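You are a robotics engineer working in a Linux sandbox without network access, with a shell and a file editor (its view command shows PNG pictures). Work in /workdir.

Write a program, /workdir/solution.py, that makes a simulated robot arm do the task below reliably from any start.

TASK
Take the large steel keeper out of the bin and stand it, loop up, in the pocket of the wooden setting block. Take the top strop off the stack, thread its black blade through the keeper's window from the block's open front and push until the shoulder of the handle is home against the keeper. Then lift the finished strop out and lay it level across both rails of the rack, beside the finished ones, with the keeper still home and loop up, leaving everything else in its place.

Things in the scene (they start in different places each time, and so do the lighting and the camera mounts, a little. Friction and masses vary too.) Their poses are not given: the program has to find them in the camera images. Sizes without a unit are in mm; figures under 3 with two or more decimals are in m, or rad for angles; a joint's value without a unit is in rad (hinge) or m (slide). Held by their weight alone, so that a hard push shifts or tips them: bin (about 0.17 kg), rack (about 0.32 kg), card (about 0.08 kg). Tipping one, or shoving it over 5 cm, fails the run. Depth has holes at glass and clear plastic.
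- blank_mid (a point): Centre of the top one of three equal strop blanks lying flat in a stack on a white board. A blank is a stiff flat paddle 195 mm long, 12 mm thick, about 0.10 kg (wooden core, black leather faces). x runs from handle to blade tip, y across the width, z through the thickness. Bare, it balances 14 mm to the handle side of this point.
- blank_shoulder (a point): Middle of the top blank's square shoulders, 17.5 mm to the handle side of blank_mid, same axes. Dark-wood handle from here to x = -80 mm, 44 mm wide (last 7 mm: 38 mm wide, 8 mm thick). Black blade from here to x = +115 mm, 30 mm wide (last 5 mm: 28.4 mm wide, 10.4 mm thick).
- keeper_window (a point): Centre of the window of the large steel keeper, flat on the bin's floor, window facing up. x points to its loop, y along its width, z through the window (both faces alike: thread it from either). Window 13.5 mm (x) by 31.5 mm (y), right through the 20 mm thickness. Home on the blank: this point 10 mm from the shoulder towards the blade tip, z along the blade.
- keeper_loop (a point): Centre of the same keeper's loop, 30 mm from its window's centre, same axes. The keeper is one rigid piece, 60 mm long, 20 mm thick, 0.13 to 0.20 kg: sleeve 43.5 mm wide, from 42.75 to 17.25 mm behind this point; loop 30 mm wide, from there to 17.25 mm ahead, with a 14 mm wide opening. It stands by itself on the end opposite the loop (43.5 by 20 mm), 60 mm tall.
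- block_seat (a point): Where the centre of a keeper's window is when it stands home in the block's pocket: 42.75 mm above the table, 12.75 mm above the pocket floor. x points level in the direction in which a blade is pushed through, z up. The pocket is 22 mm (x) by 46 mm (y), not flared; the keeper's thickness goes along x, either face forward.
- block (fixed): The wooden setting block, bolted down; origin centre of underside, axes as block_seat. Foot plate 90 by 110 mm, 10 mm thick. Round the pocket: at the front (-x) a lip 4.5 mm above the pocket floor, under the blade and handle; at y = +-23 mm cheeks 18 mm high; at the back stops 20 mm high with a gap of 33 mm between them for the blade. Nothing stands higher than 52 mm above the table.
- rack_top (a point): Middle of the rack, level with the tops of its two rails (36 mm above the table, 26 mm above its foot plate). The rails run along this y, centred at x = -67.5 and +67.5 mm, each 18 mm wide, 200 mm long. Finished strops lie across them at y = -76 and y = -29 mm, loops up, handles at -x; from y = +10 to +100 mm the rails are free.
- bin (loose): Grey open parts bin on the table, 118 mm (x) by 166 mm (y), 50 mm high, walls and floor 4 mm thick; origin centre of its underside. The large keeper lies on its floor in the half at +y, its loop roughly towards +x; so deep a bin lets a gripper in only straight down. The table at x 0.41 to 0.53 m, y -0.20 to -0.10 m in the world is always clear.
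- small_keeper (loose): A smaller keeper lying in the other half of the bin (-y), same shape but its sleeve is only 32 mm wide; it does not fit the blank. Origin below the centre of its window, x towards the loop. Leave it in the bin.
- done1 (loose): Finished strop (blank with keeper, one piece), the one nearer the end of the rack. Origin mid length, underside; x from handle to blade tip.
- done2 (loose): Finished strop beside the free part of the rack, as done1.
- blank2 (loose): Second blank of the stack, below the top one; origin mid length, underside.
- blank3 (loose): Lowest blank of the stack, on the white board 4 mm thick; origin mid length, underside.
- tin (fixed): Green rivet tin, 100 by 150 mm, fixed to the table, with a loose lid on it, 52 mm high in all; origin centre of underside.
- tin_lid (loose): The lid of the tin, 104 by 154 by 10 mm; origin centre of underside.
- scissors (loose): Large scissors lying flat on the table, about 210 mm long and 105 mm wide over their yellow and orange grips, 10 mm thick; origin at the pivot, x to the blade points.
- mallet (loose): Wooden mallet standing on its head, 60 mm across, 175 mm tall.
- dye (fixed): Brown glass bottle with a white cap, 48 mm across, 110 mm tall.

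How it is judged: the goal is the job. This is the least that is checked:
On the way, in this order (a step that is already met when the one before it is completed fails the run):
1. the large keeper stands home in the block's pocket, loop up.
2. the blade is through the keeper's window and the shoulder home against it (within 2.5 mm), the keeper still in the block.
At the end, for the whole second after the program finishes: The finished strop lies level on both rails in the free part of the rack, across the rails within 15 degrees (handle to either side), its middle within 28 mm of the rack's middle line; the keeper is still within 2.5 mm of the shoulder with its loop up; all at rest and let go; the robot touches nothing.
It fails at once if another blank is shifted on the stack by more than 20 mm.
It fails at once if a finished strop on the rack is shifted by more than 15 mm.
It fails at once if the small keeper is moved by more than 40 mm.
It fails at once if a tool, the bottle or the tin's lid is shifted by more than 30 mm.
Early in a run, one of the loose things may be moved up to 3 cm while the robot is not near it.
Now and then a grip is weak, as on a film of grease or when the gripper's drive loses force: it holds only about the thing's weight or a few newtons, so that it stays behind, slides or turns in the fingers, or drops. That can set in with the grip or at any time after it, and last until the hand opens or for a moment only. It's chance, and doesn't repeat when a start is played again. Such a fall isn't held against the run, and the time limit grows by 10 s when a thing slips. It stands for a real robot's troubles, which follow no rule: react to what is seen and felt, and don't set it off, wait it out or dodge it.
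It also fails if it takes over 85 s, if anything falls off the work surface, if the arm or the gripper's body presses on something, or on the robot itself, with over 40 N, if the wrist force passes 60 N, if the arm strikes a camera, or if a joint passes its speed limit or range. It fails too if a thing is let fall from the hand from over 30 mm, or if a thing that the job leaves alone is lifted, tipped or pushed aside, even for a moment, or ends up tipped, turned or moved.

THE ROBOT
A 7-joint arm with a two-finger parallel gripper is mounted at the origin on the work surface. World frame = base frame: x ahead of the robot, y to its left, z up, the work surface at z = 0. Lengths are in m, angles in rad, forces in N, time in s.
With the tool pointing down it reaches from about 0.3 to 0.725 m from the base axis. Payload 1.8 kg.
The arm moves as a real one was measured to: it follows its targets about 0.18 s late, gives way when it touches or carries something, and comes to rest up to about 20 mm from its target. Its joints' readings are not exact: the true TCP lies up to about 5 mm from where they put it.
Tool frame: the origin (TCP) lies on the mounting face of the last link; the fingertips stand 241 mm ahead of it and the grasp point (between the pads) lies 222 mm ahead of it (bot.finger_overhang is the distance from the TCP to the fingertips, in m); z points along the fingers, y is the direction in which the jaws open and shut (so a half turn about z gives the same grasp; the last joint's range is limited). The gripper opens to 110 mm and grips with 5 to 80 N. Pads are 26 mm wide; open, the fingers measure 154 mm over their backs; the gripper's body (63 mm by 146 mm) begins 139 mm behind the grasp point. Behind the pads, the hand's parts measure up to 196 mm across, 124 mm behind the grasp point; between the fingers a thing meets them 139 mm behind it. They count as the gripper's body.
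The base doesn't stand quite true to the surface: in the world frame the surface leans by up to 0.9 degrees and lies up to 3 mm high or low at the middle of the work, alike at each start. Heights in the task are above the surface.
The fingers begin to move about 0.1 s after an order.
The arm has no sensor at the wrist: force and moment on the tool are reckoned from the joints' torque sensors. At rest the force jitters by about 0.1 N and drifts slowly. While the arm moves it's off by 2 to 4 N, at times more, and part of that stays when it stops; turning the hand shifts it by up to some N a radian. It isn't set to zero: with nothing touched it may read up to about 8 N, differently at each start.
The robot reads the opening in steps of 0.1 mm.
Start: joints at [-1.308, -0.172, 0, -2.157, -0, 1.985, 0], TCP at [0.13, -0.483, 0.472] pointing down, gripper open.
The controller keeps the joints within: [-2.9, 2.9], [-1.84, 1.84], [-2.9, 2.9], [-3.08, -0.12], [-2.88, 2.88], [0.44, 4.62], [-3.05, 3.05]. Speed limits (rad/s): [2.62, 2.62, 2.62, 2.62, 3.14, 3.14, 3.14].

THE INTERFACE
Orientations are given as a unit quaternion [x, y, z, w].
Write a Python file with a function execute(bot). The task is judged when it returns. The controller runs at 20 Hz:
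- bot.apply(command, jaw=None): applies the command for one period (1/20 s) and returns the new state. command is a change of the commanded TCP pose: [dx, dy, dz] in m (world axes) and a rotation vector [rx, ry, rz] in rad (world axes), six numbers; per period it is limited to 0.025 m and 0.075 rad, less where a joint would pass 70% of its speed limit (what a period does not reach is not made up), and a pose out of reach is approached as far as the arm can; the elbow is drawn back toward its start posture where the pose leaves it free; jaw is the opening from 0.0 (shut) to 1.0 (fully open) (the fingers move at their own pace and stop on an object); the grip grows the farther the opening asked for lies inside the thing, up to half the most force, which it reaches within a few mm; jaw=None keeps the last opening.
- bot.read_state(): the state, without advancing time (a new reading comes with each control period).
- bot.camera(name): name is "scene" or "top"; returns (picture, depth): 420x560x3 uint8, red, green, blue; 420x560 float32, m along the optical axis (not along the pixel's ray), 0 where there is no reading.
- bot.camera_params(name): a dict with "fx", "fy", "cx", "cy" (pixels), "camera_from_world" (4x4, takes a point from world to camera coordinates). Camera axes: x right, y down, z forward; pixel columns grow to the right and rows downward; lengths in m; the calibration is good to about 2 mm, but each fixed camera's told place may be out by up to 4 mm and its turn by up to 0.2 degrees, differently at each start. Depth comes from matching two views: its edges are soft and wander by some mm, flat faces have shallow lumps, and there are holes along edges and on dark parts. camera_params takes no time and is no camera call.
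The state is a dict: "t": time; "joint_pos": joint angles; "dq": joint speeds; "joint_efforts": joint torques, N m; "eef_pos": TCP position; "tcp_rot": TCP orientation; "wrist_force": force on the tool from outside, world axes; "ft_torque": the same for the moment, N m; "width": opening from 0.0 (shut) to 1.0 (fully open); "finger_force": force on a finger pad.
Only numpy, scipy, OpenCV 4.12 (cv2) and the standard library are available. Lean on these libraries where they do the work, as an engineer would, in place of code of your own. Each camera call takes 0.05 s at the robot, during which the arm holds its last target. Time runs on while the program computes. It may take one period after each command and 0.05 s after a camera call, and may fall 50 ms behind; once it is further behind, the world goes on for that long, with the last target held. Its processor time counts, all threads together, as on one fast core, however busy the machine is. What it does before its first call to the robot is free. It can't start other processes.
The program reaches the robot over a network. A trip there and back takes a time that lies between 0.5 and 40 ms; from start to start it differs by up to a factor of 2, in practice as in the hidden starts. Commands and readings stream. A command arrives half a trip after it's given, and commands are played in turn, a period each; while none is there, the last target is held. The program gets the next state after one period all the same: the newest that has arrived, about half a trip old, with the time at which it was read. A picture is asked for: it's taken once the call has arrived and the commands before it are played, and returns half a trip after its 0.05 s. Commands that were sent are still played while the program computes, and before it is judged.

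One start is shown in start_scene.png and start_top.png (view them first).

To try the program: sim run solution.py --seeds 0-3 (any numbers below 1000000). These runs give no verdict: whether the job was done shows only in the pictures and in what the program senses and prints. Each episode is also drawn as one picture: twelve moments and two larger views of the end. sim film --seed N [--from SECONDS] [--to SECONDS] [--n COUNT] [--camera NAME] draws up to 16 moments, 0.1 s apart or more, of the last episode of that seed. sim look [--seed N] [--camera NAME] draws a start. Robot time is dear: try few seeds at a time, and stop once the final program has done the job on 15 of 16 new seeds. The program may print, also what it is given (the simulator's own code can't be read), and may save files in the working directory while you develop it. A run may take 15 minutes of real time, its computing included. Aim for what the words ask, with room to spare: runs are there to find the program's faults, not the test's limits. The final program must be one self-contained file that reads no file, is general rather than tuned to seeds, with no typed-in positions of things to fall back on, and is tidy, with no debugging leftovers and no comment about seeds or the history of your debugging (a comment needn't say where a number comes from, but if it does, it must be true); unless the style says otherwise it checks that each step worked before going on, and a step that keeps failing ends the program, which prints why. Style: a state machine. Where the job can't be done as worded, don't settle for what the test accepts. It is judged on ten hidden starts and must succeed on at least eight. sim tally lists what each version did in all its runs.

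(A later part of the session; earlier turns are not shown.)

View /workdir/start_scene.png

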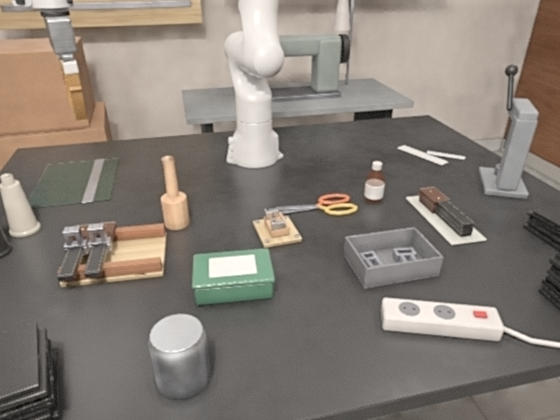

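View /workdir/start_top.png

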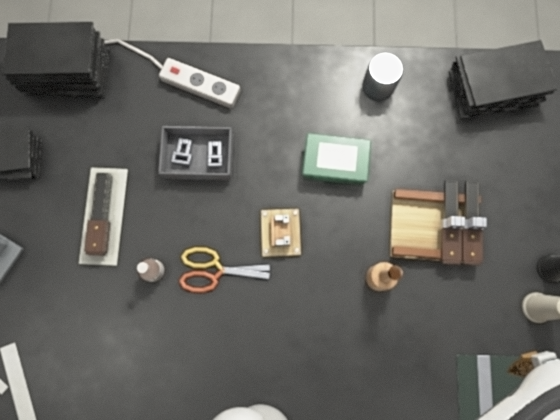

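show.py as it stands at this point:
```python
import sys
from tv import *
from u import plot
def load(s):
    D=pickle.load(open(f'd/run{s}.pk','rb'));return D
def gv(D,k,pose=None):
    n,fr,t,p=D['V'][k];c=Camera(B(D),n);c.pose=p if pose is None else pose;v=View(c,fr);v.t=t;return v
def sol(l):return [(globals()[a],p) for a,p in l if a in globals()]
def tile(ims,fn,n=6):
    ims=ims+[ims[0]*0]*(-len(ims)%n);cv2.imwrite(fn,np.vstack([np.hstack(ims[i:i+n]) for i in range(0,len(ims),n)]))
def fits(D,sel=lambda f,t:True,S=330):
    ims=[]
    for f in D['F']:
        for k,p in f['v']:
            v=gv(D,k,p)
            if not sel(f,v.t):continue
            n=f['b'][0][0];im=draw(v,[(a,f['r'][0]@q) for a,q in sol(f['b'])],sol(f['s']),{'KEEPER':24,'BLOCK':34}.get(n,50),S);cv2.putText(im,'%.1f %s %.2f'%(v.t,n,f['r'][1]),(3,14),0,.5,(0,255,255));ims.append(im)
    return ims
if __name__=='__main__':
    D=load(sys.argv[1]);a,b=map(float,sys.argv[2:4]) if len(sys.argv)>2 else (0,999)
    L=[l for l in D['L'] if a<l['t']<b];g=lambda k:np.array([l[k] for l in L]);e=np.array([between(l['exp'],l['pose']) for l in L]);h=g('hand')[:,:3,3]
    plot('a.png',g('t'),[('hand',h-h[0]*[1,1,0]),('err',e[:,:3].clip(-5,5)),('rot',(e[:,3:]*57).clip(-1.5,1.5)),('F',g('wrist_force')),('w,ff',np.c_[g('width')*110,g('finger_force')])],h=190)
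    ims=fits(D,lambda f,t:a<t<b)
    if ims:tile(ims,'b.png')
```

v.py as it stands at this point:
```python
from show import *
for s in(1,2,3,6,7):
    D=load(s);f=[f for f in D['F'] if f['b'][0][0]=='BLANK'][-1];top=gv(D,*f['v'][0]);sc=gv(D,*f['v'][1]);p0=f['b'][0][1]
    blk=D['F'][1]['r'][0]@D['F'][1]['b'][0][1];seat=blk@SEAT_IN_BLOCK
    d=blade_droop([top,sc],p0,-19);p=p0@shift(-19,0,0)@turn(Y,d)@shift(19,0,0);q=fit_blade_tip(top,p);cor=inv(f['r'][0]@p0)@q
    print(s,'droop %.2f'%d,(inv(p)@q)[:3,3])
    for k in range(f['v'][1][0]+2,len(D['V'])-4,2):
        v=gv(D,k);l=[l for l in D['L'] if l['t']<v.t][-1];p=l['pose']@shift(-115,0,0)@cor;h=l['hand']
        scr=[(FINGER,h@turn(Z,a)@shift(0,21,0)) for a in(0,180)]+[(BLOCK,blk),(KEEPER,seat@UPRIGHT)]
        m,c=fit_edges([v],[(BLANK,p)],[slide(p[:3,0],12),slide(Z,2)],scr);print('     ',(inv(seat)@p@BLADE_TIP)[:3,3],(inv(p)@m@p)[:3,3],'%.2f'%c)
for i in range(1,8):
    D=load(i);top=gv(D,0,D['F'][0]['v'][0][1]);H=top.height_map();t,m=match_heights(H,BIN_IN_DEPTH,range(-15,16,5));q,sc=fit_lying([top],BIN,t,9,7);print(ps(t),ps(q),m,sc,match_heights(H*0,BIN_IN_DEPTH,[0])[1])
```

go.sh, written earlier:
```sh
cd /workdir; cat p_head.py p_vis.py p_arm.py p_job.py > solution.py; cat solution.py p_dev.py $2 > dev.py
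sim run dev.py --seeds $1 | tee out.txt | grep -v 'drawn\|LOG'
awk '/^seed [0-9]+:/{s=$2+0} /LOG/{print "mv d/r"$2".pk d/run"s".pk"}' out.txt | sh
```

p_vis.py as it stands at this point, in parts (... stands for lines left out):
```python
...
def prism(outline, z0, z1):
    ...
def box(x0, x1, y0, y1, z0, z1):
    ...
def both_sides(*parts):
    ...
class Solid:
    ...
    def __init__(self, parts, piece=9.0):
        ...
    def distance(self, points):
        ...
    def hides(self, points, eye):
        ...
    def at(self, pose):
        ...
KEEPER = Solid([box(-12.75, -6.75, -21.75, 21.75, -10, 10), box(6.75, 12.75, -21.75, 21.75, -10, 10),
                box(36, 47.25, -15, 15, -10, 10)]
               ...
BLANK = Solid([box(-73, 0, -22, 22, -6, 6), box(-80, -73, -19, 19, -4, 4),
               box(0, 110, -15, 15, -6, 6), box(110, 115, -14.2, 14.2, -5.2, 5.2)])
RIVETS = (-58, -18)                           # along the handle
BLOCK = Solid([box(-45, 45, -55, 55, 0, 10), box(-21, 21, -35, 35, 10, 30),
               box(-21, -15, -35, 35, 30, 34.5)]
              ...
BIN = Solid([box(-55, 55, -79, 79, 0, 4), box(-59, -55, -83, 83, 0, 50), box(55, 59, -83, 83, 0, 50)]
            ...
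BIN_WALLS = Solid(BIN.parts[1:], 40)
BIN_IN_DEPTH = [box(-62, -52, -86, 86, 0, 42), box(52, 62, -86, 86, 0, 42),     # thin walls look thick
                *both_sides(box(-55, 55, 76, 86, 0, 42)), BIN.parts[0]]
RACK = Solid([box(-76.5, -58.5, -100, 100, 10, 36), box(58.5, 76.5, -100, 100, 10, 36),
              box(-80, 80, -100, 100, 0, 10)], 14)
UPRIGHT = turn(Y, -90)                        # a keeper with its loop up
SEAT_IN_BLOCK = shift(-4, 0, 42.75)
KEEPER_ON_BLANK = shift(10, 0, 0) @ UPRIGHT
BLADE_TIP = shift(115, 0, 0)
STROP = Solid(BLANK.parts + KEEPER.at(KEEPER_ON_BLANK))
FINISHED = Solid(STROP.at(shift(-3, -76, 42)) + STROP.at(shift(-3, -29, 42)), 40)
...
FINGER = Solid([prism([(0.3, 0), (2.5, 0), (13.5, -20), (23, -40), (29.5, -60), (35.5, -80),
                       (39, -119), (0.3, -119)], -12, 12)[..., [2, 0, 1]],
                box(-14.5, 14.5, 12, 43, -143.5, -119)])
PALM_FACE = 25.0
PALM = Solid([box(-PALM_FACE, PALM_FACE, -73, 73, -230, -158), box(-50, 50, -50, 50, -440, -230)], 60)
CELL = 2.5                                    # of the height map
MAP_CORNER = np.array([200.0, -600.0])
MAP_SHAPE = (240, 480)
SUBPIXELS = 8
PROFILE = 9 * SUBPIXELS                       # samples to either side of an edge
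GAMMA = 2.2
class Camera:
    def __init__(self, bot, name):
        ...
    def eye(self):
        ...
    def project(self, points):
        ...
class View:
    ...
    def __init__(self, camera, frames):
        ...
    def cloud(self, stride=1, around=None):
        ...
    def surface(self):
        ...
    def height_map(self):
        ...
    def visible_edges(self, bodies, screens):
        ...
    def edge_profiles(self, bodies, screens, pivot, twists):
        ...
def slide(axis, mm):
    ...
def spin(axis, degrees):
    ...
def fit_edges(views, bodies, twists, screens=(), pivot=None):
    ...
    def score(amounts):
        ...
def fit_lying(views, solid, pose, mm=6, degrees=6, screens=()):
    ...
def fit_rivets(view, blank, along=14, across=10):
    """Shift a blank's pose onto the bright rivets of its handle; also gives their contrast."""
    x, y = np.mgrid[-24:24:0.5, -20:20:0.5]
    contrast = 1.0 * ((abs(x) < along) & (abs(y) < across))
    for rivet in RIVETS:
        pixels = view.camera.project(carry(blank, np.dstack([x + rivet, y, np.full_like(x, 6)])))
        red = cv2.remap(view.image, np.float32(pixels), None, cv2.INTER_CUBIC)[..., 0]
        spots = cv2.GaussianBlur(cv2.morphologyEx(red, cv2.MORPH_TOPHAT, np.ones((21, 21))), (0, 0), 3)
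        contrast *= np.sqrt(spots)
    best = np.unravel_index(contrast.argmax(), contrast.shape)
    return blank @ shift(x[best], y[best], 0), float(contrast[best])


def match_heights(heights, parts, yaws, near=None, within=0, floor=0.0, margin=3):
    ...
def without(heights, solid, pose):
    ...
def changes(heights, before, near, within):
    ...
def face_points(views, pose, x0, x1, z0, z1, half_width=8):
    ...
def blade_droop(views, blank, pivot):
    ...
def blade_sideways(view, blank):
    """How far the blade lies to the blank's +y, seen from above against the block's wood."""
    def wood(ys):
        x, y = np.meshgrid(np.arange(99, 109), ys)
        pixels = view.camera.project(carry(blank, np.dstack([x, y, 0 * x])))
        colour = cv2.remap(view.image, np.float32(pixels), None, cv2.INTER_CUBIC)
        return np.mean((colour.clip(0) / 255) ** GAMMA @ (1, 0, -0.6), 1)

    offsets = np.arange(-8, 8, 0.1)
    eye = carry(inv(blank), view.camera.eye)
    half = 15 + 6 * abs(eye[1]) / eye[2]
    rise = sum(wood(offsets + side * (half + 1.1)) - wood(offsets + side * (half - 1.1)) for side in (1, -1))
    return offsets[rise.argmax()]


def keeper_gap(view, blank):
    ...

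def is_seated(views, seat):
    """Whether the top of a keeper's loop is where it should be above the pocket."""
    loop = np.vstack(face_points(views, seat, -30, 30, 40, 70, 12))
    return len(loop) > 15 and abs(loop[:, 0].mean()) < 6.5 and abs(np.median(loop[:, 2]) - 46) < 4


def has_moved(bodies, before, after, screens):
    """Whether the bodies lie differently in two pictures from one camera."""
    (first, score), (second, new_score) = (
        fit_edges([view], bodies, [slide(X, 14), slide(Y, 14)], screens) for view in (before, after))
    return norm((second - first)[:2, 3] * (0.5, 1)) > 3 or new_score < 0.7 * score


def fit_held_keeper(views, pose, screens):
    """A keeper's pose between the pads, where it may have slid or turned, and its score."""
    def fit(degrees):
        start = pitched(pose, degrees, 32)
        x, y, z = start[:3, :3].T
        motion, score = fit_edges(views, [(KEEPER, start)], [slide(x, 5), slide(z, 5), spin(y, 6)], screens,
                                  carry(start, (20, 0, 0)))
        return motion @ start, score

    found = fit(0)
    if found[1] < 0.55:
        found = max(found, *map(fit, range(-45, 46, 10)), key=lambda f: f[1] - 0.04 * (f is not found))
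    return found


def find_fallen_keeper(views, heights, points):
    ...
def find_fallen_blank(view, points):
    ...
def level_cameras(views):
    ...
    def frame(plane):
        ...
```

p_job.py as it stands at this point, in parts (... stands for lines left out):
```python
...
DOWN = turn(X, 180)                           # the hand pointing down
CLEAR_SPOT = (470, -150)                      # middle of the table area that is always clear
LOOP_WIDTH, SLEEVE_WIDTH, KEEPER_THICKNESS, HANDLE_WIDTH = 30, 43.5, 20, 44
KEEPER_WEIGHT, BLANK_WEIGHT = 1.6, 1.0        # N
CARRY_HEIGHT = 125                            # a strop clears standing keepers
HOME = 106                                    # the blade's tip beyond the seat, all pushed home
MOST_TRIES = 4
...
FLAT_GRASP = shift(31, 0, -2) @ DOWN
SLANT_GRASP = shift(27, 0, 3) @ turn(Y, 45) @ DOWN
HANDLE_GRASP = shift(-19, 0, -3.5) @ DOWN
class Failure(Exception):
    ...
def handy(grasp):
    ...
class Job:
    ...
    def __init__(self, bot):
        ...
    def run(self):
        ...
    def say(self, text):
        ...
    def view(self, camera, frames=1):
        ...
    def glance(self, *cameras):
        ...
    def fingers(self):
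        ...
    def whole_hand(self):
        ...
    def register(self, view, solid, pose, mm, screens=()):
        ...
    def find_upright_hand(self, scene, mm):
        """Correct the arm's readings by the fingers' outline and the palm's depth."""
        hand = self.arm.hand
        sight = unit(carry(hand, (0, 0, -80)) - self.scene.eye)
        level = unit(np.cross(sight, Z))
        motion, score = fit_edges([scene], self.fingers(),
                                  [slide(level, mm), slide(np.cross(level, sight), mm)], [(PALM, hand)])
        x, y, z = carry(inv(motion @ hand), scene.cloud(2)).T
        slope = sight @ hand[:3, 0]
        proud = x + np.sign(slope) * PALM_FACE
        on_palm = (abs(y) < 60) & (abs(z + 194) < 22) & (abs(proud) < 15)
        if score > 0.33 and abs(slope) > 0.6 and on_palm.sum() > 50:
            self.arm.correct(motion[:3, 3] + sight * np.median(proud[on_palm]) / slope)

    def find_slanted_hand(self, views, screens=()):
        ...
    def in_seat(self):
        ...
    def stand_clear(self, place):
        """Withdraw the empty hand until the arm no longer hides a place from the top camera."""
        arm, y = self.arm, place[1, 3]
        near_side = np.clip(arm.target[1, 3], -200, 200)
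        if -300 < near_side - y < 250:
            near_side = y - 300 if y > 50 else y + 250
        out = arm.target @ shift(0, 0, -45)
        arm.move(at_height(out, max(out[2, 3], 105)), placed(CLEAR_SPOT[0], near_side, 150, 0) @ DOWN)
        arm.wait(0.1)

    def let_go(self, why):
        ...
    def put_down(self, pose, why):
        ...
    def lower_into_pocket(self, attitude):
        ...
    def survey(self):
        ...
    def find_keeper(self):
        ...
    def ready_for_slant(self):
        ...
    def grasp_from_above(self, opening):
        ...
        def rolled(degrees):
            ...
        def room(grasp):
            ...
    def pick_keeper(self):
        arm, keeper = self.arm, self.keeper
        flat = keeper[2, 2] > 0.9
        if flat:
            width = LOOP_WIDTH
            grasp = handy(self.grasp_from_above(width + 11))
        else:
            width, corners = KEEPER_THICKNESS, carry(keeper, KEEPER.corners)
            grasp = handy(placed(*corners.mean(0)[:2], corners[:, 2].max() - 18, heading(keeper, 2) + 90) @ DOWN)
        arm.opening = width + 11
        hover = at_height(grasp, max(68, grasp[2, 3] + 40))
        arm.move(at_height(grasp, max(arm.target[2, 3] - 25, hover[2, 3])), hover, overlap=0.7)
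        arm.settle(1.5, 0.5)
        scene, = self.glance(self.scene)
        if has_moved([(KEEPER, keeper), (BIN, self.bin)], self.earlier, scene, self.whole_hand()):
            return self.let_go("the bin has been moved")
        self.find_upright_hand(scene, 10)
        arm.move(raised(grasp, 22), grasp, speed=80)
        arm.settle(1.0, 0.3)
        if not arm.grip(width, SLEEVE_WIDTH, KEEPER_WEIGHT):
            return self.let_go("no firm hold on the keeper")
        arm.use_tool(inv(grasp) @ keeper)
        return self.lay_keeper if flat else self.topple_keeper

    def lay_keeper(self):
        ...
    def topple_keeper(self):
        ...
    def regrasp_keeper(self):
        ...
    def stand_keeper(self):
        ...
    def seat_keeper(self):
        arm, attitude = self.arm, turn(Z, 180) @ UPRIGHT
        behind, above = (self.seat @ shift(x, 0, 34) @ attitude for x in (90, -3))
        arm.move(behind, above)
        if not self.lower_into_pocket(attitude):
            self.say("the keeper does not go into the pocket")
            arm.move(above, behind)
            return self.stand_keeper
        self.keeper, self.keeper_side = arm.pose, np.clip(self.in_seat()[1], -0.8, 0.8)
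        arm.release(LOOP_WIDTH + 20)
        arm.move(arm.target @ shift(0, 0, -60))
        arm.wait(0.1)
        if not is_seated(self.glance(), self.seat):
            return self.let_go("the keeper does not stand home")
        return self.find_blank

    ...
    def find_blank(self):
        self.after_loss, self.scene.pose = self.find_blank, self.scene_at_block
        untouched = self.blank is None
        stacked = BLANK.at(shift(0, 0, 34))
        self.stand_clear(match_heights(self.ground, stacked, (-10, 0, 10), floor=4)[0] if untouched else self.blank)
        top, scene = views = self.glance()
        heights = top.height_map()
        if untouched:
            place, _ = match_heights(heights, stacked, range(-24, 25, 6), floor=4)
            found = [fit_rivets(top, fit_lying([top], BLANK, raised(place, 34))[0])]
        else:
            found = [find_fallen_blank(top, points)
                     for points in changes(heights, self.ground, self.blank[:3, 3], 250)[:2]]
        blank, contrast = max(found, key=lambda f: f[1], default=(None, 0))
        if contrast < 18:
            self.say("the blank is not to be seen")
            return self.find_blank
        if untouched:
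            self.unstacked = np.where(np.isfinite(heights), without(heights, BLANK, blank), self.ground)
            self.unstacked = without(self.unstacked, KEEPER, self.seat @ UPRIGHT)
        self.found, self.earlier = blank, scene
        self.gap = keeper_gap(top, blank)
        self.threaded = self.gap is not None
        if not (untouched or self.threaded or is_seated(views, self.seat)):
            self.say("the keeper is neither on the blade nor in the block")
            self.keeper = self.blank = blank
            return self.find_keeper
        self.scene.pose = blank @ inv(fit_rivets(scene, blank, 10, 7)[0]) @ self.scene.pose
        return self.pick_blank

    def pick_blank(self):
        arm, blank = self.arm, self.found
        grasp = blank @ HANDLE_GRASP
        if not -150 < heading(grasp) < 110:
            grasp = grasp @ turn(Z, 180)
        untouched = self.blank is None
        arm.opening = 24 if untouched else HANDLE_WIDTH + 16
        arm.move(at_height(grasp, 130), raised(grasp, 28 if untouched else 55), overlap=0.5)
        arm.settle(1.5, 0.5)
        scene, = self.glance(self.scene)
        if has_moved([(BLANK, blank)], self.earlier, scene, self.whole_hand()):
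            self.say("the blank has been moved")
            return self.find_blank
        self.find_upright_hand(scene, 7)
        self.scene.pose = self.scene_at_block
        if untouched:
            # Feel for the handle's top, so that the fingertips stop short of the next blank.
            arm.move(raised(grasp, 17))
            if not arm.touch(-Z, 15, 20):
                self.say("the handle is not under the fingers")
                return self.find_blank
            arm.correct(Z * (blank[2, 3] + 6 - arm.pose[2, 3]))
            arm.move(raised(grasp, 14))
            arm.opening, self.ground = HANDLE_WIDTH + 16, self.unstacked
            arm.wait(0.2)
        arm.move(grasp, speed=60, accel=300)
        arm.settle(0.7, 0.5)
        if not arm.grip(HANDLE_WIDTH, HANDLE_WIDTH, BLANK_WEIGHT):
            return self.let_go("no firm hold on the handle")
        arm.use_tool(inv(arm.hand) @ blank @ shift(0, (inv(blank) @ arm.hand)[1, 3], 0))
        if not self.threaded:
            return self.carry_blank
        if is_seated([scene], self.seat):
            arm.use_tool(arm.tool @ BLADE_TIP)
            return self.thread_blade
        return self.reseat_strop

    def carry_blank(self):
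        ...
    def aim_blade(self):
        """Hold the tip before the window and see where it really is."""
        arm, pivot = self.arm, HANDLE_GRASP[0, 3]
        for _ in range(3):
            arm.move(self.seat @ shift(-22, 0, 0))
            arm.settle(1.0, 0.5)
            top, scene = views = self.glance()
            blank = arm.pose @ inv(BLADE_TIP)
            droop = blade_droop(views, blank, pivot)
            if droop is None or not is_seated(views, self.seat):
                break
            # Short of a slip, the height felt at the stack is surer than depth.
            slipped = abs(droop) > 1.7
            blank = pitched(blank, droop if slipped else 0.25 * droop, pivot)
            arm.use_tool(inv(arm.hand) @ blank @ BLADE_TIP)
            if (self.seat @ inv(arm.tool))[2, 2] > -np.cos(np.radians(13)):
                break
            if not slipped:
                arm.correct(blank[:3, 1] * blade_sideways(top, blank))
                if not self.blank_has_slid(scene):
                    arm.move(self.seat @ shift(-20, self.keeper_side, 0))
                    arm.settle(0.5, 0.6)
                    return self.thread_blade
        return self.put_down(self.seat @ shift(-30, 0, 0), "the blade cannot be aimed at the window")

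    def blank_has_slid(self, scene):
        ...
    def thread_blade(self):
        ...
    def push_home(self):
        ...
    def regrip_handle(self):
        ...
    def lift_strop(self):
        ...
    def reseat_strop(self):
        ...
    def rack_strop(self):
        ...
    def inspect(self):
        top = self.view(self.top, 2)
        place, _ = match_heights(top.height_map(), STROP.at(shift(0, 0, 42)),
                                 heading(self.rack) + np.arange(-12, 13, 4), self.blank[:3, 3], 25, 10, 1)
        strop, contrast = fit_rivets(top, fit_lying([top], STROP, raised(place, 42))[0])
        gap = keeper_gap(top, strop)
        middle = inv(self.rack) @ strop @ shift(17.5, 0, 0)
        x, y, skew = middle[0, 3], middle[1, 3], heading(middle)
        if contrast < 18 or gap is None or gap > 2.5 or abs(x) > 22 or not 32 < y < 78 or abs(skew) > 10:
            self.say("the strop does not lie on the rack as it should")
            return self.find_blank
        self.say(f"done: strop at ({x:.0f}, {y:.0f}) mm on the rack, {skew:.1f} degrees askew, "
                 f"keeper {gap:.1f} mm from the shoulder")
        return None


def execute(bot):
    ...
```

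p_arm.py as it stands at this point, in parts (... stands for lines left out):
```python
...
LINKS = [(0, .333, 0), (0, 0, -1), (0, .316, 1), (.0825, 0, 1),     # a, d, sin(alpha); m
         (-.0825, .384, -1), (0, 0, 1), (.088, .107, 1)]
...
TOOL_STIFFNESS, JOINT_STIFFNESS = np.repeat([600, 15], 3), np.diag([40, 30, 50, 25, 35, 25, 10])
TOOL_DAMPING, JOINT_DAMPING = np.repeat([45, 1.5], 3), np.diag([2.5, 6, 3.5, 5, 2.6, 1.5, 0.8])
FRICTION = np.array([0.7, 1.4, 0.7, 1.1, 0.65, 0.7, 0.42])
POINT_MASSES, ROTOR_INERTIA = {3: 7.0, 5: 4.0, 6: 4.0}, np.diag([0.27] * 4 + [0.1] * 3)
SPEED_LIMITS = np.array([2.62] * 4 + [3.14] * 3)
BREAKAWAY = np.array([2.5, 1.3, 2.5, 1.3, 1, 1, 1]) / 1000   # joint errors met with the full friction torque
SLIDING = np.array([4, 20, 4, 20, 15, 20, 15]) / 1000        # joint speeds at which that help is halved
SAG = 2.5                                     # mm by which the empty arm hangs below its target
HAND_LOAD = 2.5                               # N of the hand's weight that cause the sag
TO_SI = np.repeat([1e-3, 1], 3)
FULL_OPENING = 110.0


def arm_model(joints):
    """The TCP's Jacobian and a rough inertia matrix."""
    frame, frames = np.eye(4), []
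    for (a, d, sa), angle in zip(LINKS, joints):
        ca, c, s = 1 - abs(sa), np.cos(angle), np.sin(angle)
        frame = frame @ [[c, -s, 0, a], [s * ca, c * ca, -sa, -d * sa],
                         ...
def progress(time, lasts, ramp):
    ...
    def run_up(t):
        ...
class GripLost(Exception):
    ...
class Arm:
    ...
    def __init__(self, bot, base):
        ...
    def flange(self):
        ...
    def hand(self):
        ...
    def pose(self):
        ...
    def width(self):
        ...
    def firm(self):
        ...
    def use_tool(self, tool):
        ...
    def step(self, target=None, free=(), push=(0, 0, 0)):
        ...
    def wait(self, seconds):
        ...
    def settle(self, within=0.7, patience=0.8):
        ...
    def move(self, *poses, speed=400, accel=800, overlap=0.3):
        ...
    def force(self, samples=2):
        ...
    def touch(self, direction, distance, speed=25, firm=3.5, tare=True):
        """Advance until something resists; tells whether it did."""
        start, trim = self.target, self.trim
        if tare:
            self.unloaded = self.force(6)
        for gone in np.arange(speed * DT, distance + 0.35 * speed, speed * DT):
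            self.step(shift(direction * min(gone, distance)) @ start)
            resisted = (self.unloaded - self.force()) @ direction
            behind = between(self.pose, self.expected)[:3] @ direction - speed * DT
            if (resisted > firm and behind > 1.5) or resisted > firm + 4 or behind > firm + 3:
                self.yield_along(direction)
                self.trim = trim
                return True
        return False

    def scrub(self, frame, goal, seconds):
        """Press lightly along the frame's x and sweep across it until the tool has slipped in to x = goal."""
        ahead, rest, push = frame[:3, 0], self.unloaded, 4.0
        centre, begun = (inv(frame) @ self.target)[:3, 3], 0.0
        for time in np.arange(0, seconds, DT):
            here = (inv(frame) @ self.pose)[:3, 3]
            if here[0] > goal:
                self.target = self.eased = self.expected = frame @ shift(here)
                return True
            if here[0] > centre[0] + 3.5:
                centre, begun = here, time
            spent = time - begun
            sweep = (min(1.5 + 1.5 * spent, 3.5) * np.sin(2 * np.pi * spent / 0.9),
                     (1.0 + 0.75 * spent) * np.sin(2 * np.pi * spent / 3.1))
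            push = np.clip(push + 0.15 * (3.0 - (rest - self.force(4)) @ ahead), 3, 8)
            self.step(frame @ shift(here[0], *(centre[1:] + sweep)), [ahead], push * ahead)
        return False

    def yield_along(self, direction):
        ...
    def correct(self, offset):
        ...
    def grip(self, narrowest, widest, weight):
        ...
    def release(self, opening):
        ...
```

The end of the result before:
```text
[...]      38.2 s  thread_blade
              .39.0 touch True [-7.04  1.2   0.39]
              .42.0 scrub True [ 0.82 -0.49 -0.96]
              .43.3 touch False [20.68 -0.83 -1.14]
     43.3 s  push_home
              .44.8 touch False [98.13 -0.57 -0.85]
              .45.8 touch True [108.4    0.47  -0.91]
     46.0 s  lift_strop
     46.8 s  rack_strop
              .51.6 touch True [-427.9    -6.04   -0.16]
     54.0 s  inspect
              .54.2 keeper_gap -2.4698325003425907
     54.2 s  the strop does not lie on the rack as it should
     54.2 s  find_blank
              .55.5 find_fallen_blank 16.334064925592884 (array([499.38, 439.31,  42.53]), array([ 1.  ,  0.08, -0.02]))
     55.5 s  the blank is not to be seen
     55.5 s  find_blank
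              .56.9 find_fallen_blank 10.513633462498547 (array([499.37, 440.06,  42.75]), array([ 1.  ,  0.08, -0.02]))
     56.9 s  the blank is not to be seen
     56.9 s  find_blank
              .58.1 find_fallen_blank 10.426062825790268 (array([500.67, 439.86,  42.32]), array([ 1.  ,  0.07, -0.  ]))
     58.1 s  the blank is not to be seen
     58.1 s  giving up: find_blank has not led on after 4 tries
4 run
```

```bash
cd /workdir; cat >> show.py <<'E'
def seatof(D):return D['F'][1]['r'][0]@D['F'][1]['b'][0][1]@SEAT_IN_BLOCK
def scr(s,a,b):
    D=load(s);S=seatof(D);L=[l for l in D['L'] if a<l['t']<b];g=lambda k:np.array([l[k] for l in L]);F=g('wrist_force')@S[:3,:3]
    plot('t.png',g('t'),[('pos %d'%s,(inv(S)@g('pose'))[:,:3,3].clip(-12,6)),('F',F-F[:8].mean(0))],h=220);return cv2.imread('t.png')
E
cat > v.py <<'E'
from show import *
cv2.imwrite('a.png',np.vstack([scr(6,54.7,62.5),scr(7,38.2,43.3)]))
tile(fits(load(7),lambda f,t:53<t<55.6)+fits(load(5),lambda f,t:26<t<34)+fits(load(6),lambda f,t:9<t<13 or 53<t<54),'b.png')
E
python3 v.py
```

View /workdir/a.png

View /workdir/b.png

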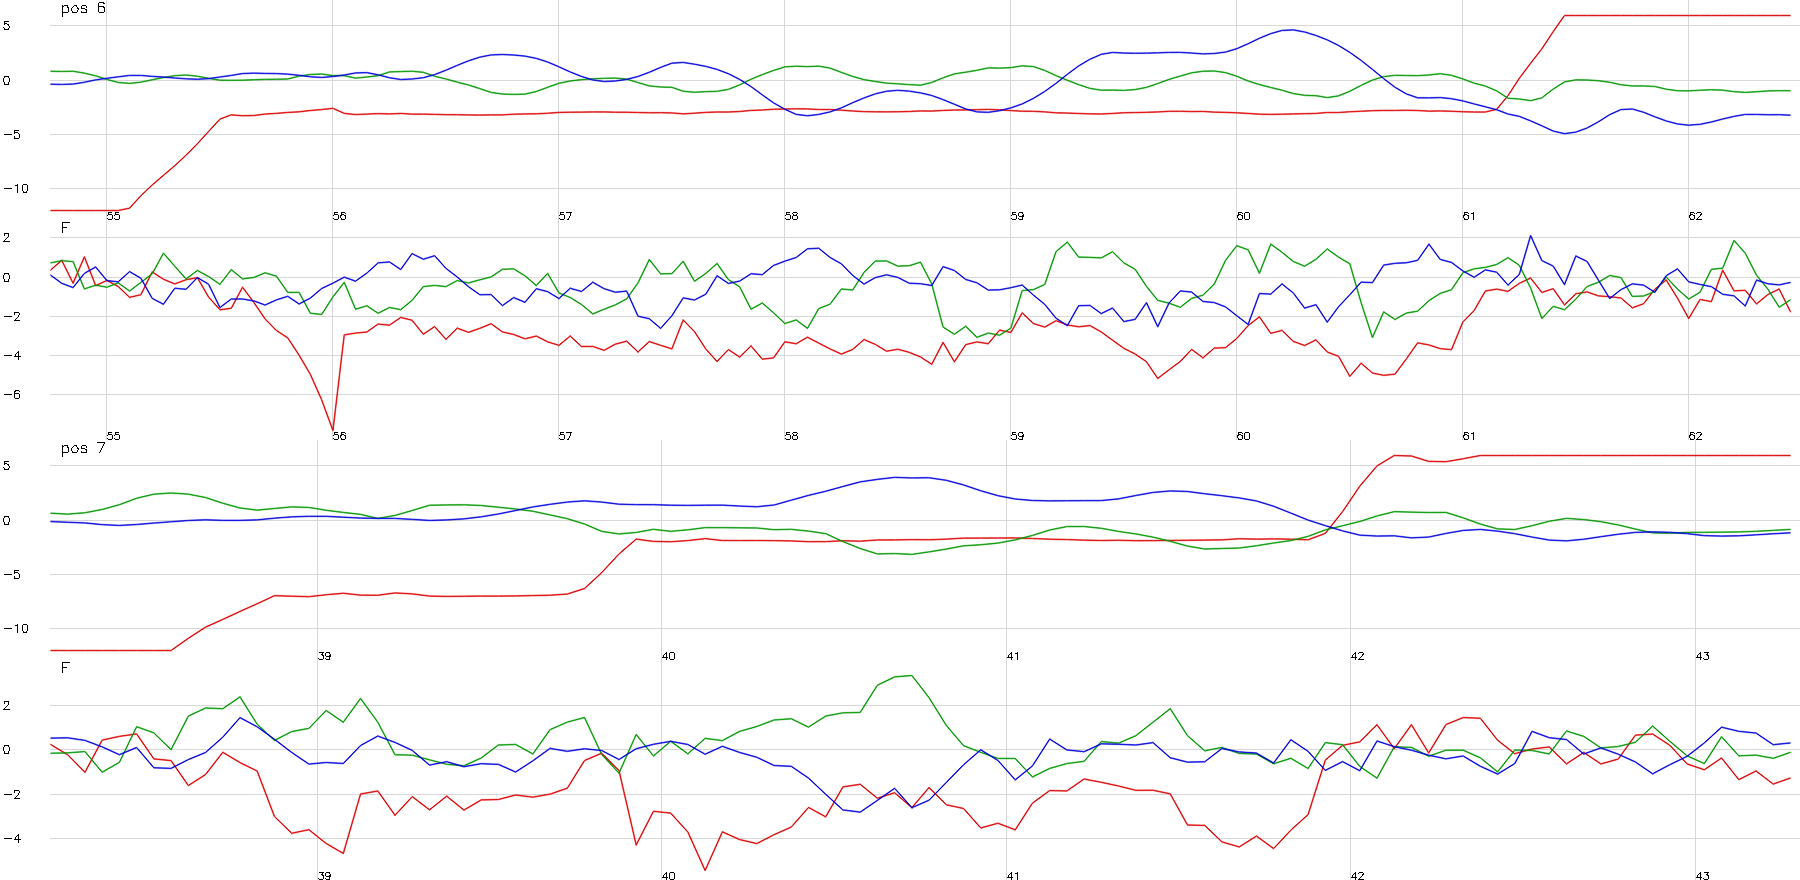

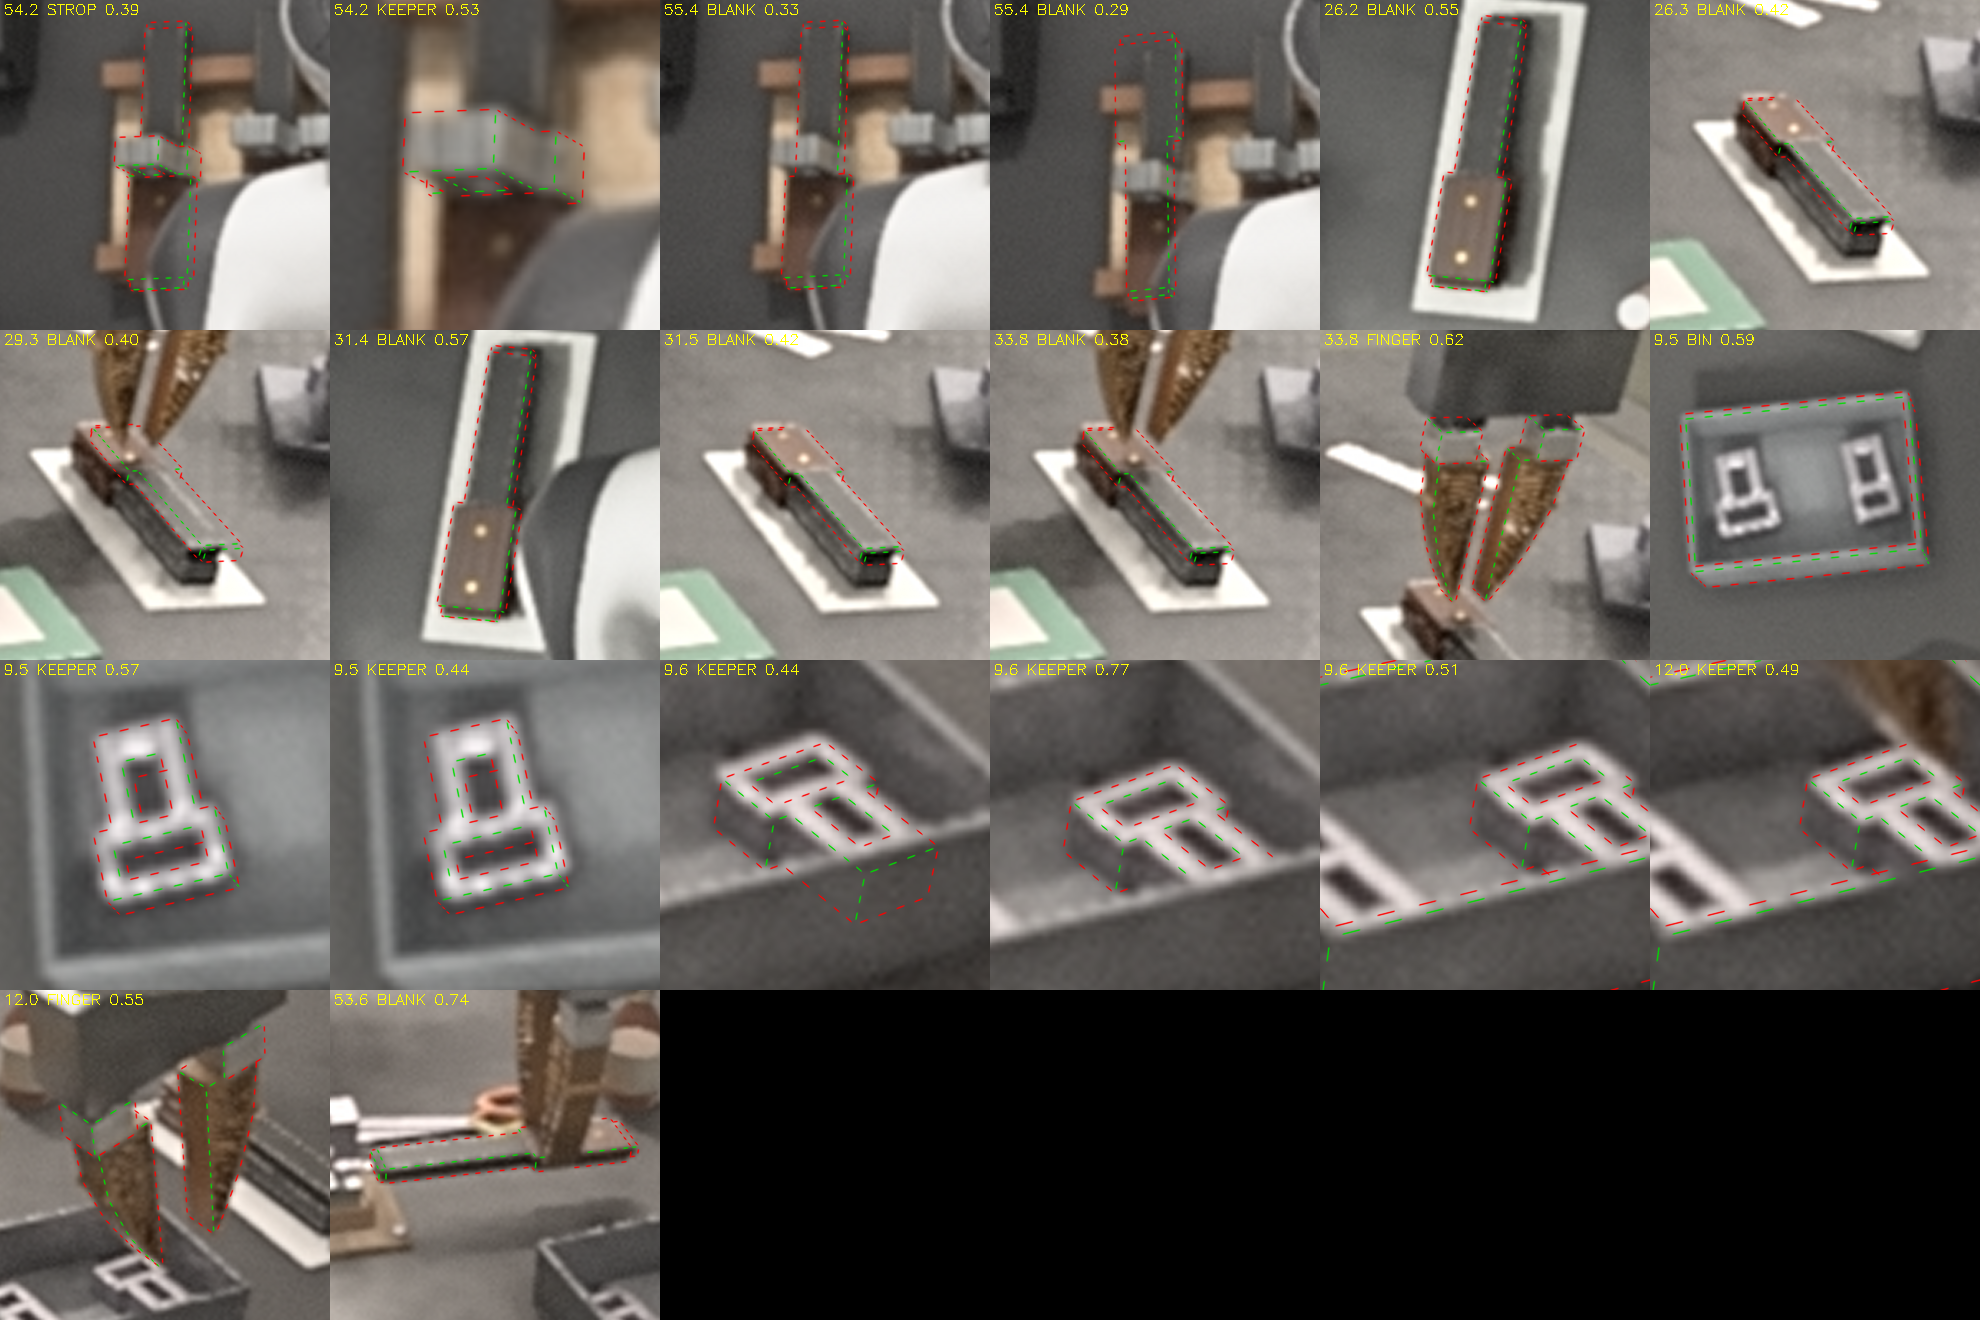

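```bash
cd /workdir; python3 - <<'E'
s=open('p_vis.py').read()
a=s.index("def has_moved");b=s.index("def fit_held_keeper")
s=s[:a]+'''def has_moved(points, before, after):
    """Whether what lay around the points has shifted between two pictures from one camera."""
    pixels = after.camera.project(points)
    (left, upper), (right, lower) = np.int32(pixels.min(0)).clip(0), np.int32(pixels.max(0)).clip(0)

    def detail(view, margin):
        grey = np.pad(view.image[..., 1], margin, "edge")[upper:lower + 2 * margin, left:right + 2 * margin]
        grey = np.log(grey + 10)
        return grey - cv2.GaussianBlur(grey, (0, 0), 2)

    match = cv2.matchTemplate(detail(after, 30), detail(before, 10), cv2.TM_CCOEFF_NORMED)
    return cv2.minMaxLoc(match)[3] != (20, 20)


'''+s[b:]
s=s.replace("np.arange(-8, 8, 0.1)","np.arange(-12, 12, 0.1)")
s=s.replace("cv2.INTER_CUBIC)[..., 0]\n        spots","cv2.INTER_CUBIC)[..., 0]\n        red = 100 * np.log(red.clip(0) + 10)\n        spots")
open('p_vis.py','w').write(s)
s=open('p_job.py').read()
s=s.replace("has_moved([(KEEPER, keeper), (BIN, self.bin)], self.earlier, scene, self.whole_hand())","has_moved(carry(self.bin, [(57, -83, 50), (57, 83, 50)]), self.earlier, scene)")
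s=s.replace("has_moved([(BLANK, blank)], self.earlier, scene, self.whole_hand())","has_moved(carry(blank, BLANK.parts[-1][1]), self.earlier, scene)")
s=s.replace("""        if -300 < near_side - y < 250:
            near_side = y - 300 if y > 50 else y + 250""","""        if -400 < near_side - y < 250:
            near_side = y - 400 if y > 80 else y + 250""")
s=s.replace("""        if score > 0.33 and abs(slope) > 0.6 and on_palm.sum() > 50:
            self.arm.correct(motion[:3, 3] + sight * np.median(proud[on_palm]) / slope)""","""        farther = np.median(proud[on_palm]) / slope if abs(slope) > 0.45 and on_palm.sum() > 50 else 0
        if score > 0.33:
            self.arm.correct(motion[:3, 3] + farther * sight)""")
s=s.replace("""shift(-20, self.keeper_side, 0))
                    arm.settle(0.5, 0.6)
""","""shift(-32, self.keeper_side, 0), accel=300)
""").replace("np.clip(self.in_seat()[1], -0.8, 0.8)","np.clip(self.in_seat()[1] / 2, -0.6, 0.6)").replace("contrast < 18","contrast < 14")
open('p_job.py','w').write(s)
s=open('p_arm.py').read()
a=s.index("                centre, begun = here, time");b=s.index("        return False\n\n    def yield_along")
s=s[:a]+'''                centre, begun = (here + (0, *centre[1:])) / (1, 2, 2), time
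            spent = time - begun
            sweep = (-min(2 + 1.5 * spent, 3.5) * np.sin(2 * np.pi * time / SC['ty']),
                     (1.2 + 0.7 * spent) * np.sin(2 * np.pi * time / SC['tz']))
            push = np.clip(push + 0.1 * (SC['f'] - (rest - self.force(6)) @ ahead), SC['lo'], 7)
            pulse = push - SC['a'] * np.sin(2 * np.pi * time / SC['tp'])
            self.step(frame @ shift(here[0], *(centre[1:] + sweep)), [ahead], pulse * ahead)
'''+s[b:]
s=s.replace("self.unloaded, 4.0","self.unloaded, SC['f'] + 1").replace("FULL_OPENING = 110.0\n","FULL_OPENING = 110.0\nSC = dict(ty=1.1, tz=2.5, f=2, lo=2, a=4, tp=.4)\n")
open('p_arm.py','w').write(s)
E
cat > x_scrub.py <<'E'
def _tb(self):
    arm,ahead=self.arm,self.seat[:3,0];V=[dict(ty=1.1,tz=2.5,f=2,lo=2,a=4.5,tp=.4),dict(ty=1.1,tz=2.5,f=2,lo=2.5,a=0,tp=.4)];k=int(abs(self.seat[1,3]))%2
    offs=[(0,0),(1.3,0),(0,-1.3),(-2.3,1),(1,2.5),(2,-2.3),(0,1.3)]
    offs=offs[:1]+[offs[1:][(i+int(self.seat[0,3]))%6] for i in range(6)]
    for j,o in enumerate(offs):
      for v in ((0,) if j==0 else (k,1-k)):
        if self.bot.read_state()['t']>79:return
        SC.update(V[v]);arm.move(self.seat@shift(-32 if j==0 else -20,*o),accel=300);arm.unloaded=arm.force(6)
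        if arm.touch(ahead,2-self.in_seat()[0],22,tare=False):
            t=self.bot.read_state()['t'];r=arm.scrub(self.seat,max(self.in_seat()[0]+3,0),6.5);print('RES',v,o,r,round(self.bot.read_state()['t']-t,1))
        else:print('RES',v,o,'direct')
        arm.move(shift(ahead*(-16-self.in_seat()[0]))@arm.pose,accel=400)
Job.thread_blade=_tb
E
sh go.sh 8-10 x_scrub.py | grep -v 'correct\|find_\|survey'
```

```text
seed 8: ran (80.85 s, 0.53 s of it while the program computed)
  peaks (forces smoothed over 0.04 s; joint_speed as a share of its limit): {'wrist_N': 8.78, 'joint_speed': 0.53}
  printed:
      0.7 s  pick_keeper
              .6.3 grip True 28.8
      6.3 s  lay_keeper
              .10.7 touch False [184.84  -9.94 -22.8 ]
              .11.3 touch True [185.73  -8.81 -33.77]
     11.7 s  regrasp_keeper
              .15.2 grip True 27.5
     15.7 s  stand_keeper
              .18.6 fit_held_keeper [ 0.48 -5.15 -1.31 -0.06 -0.01 -0.  ] 0.5847101211547852
     18.6 s  seat_keeper
              .21.8 touch False [-2.87 -0.16 11.88]
              .22.7 touch True [0.36 0.3  4.31]
              .24.1 touch True [ 1.94 -0.31  0.87]
              .28.6 keeper_gap None
     28.6 s  pick_blank
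              .32.3 touch True [-373.4    21.72   -1.13]
              .34.7 grip True 41.2
     34.7 s  carry_blank
     37.8 s  aim_blade
              .38.6 blade_droop -0.176945246730289
     39.1 s  _tb
              .41.4 touch False [1.93 0.09 0.09]
    RES 0 (0, 0) direct
              .43.2 touch True [-7.95 -2.29  1.99]
              .47.8 scrub True [ 0.02 -0.95  0.3 ]
    RES 1 (-2.3, 1) True 4.6
              .49.5 touch True [-8.18 -2.55  1.52]
              .53.7 scrub True [ 0.77 -0.36 -1.95]
    RES 0 (-2.3, 1) True 4.1
              .55.5 touch True [-8.07  1.07  3.09]
              .61.8 scrub True [ 0.63 -0.11  2.64]
    RES 1 (1, 2.5) True 6.3
              .63.6 touch True [-8.17  1.51  2.99]
              .70.1 scrub False [-2.94  4.2   0.68]
    RES 0 (1, 2.5) False 6.5
              .71.8 touch True [-8.17  2.55 -2.53]
              .76.0 scrub True [ 0.23  1.28 -2.51]
    RES 1 (2, -2.3) True 4.2
              .77.6 touch True [-11.15   3.18  -2.88]
              .78.9 scrub True [ 1.28 -0.09 -0.52]
    RES 0 (2, -2.3) True 1.4
seed 9: ran (83.33 s, 0.64 s of it while the program computed)
  peaks (forces smoothed over 0.04 s; joint_speed as a share of its limit): {'wrist_N': 8.87, 'joint_speed': 0.55}
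  printed:
      0.8 s  pick_keeper
              .6.4 grip True 29.4
      6.4 s  lay_keeper
              .10.7 touch False [151.16 -32.2  -22.78]
              .11.3 touch True [152.09 -31.71 -33.25]
     11.6 s  regrasp_keeper
              .15.2 grip True 27.5
     15.6 s  stand_keeper
              .18.6 fit_held_keeper [ 0.24 -2.74 -1.93 -0.04 -0.    0.  ] 0.5286830067634583
     18.6 s  seat_keeper
              .21.7 touch False [-2.37  0.22 11.77]
              .23.0 touch True [0.55 0.22 1.41]
              .27.6 keeper_gap None
     27.6 s  pick_blank
              .31.3 touch True [-413.41   -6.78   -0.12]
              .33.7 grip True 41.2
     33.7 s  carry_blank
     36.8 s  aim_blade
              .37.8 blade_droop 0.3386798050836872
     38.3 s  _tb
              .40.6 touch False [ 1.49 -0.31  0.2 ]
    RES 0 (0, 0) direct
              .42.2 touch True [-10.38   2.25  -1.97]
              .46.3 scrub True [ 0.2   0.44 -2.2 ]
    RES 1 (2, -2.3) True 4.1
              .47.8 touch True [-13.33   2.15  -2.41]
              .49.5 scrub True [ 0.25  0.56 -0.78]
    RES 0 (2, -2.3) True 1.7
              .51.4 touch True [-5.53 -0.15  1.64]
              .55.0 scrub True [ 0.01 -1.5   2.74]
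    RES 1 (0, 1.3) True 3.6
              .56.7 touch True [-10.37   0.68   2.1 ]
              .63.2 scrub False [-1.43  0.73  1.69]
    RES 0 (0, 1.3) False 6.5
              .65.4 touch False [ 0.06  1.39 -0.07]
    RES 1 (1.3, 0) direct
              .67.6 touch False [0.85 1.25 0.33]
    RES 0 (1.3, 0) direct
              .69.5 touch True [-5.38  0.48 -1.12]
              .70.2 scrub True [ 0.04 -0.85  0.16]
    RES 1 (0, -1.3) True 0.6
              .72.1 touch True [-5.38  0.48 -1.24]
              .73.3 scrub True [0.28 0.63 1.53]
    RES 0 (0, -1.3) True 1.2
              .75.0 touch True [-10.51  -2.03   1.74]
              .81.5 scrub False [-10.72  -1.83  -0.25]
    RES 1 (-2.3, 1) False 6.5
seed 10: ran (81.74 s, 0.57 s of it while the program computed)
  peaks (forces smoothed over 0.04 s; joint_speed as a share of its limit): {'wrist_N': 6.46, 'joint_speed': 0.52}
  printed:
      0.8 s  pick_keeper
              .6.5 grip True 28.2
      6.5 s  lay_keeper
              .10.8 touch False [145.08  -7.54 -22.68]
              .11.5 touch True [145.96  -5.5  -35.6 ]
     11.9 s  regrasp_keeper
              .15.4 grip True 27.5
     15.8 s  stand_keeper
              .18.7 fit_held_keeper [-0.43 -4.08 -2.67 -0.07  0.01  0.  ] 0.6383912563323975
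     18.7 s  seat_keeper
              .21.9 touch False [-2.24  0.06 11.73]
              .23.0 touch True [0.3  0.15 3.81]
              .24.3 touch True [ 2.37 -0.83  0.55]
              .28.8 keeper_gap None
     28.8 s  pick_blank
              .31.9 touch True [375.41  22.32  -2.18]
              .34.4 grip True 41.2
     34.4 s  carry_blank
     37.9 s  aim_blade
              .38.7 blade_droop -0.4476799666489977
     39.2 s  _tb
              .41.5 touch False [ 1.12  0.26 -0.08]
    RES 0 (0, 0) direct
              .43.4 touch True [-5.68  1.75 -1.95]
              .44.8 scrub True [ 0.29 -0.44 -0.8 ]
    RES 1 (2, -2.3) True 1.4
              .46.7 touch True [-5.65  1.53 -1.93]
              .53.2 scrub False [-5.71  3.42 -3.23]
    RES 0 (2, -2.3) False 6.5
              .54.7 touch True [-10.94  -0.53   1.5 ]
              .60.1 scrub True [0.33 1.79 0.46]
    RES 1 (0, 1.3) True 5.4
              .61.8 touch True [-10.79  -0.23   1.43]
              .68.3 scrub False [-1.68  1.89  1.85]
    RES 0 (0, 1.3) False 6.5
              .70.5 touch False [ 0.69  1.64 -0.32]
    RES 1 (1.3, 0) direct
              .72.4 touch True [-5.84  1.39  0.15]
              .75.3 scrub True [ 2.63 -0.03  0.45]
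    RES 0 (1.3, 0) True 2.9
              .77.6 touch False [-0.48  0.23 -1.14]
    RES 1 (0, -1.3) direct
              .79.8 touch False [ 0.28  0.48 -1.2 ]
    RES 0 (0, -1.3) direct
3 run
```

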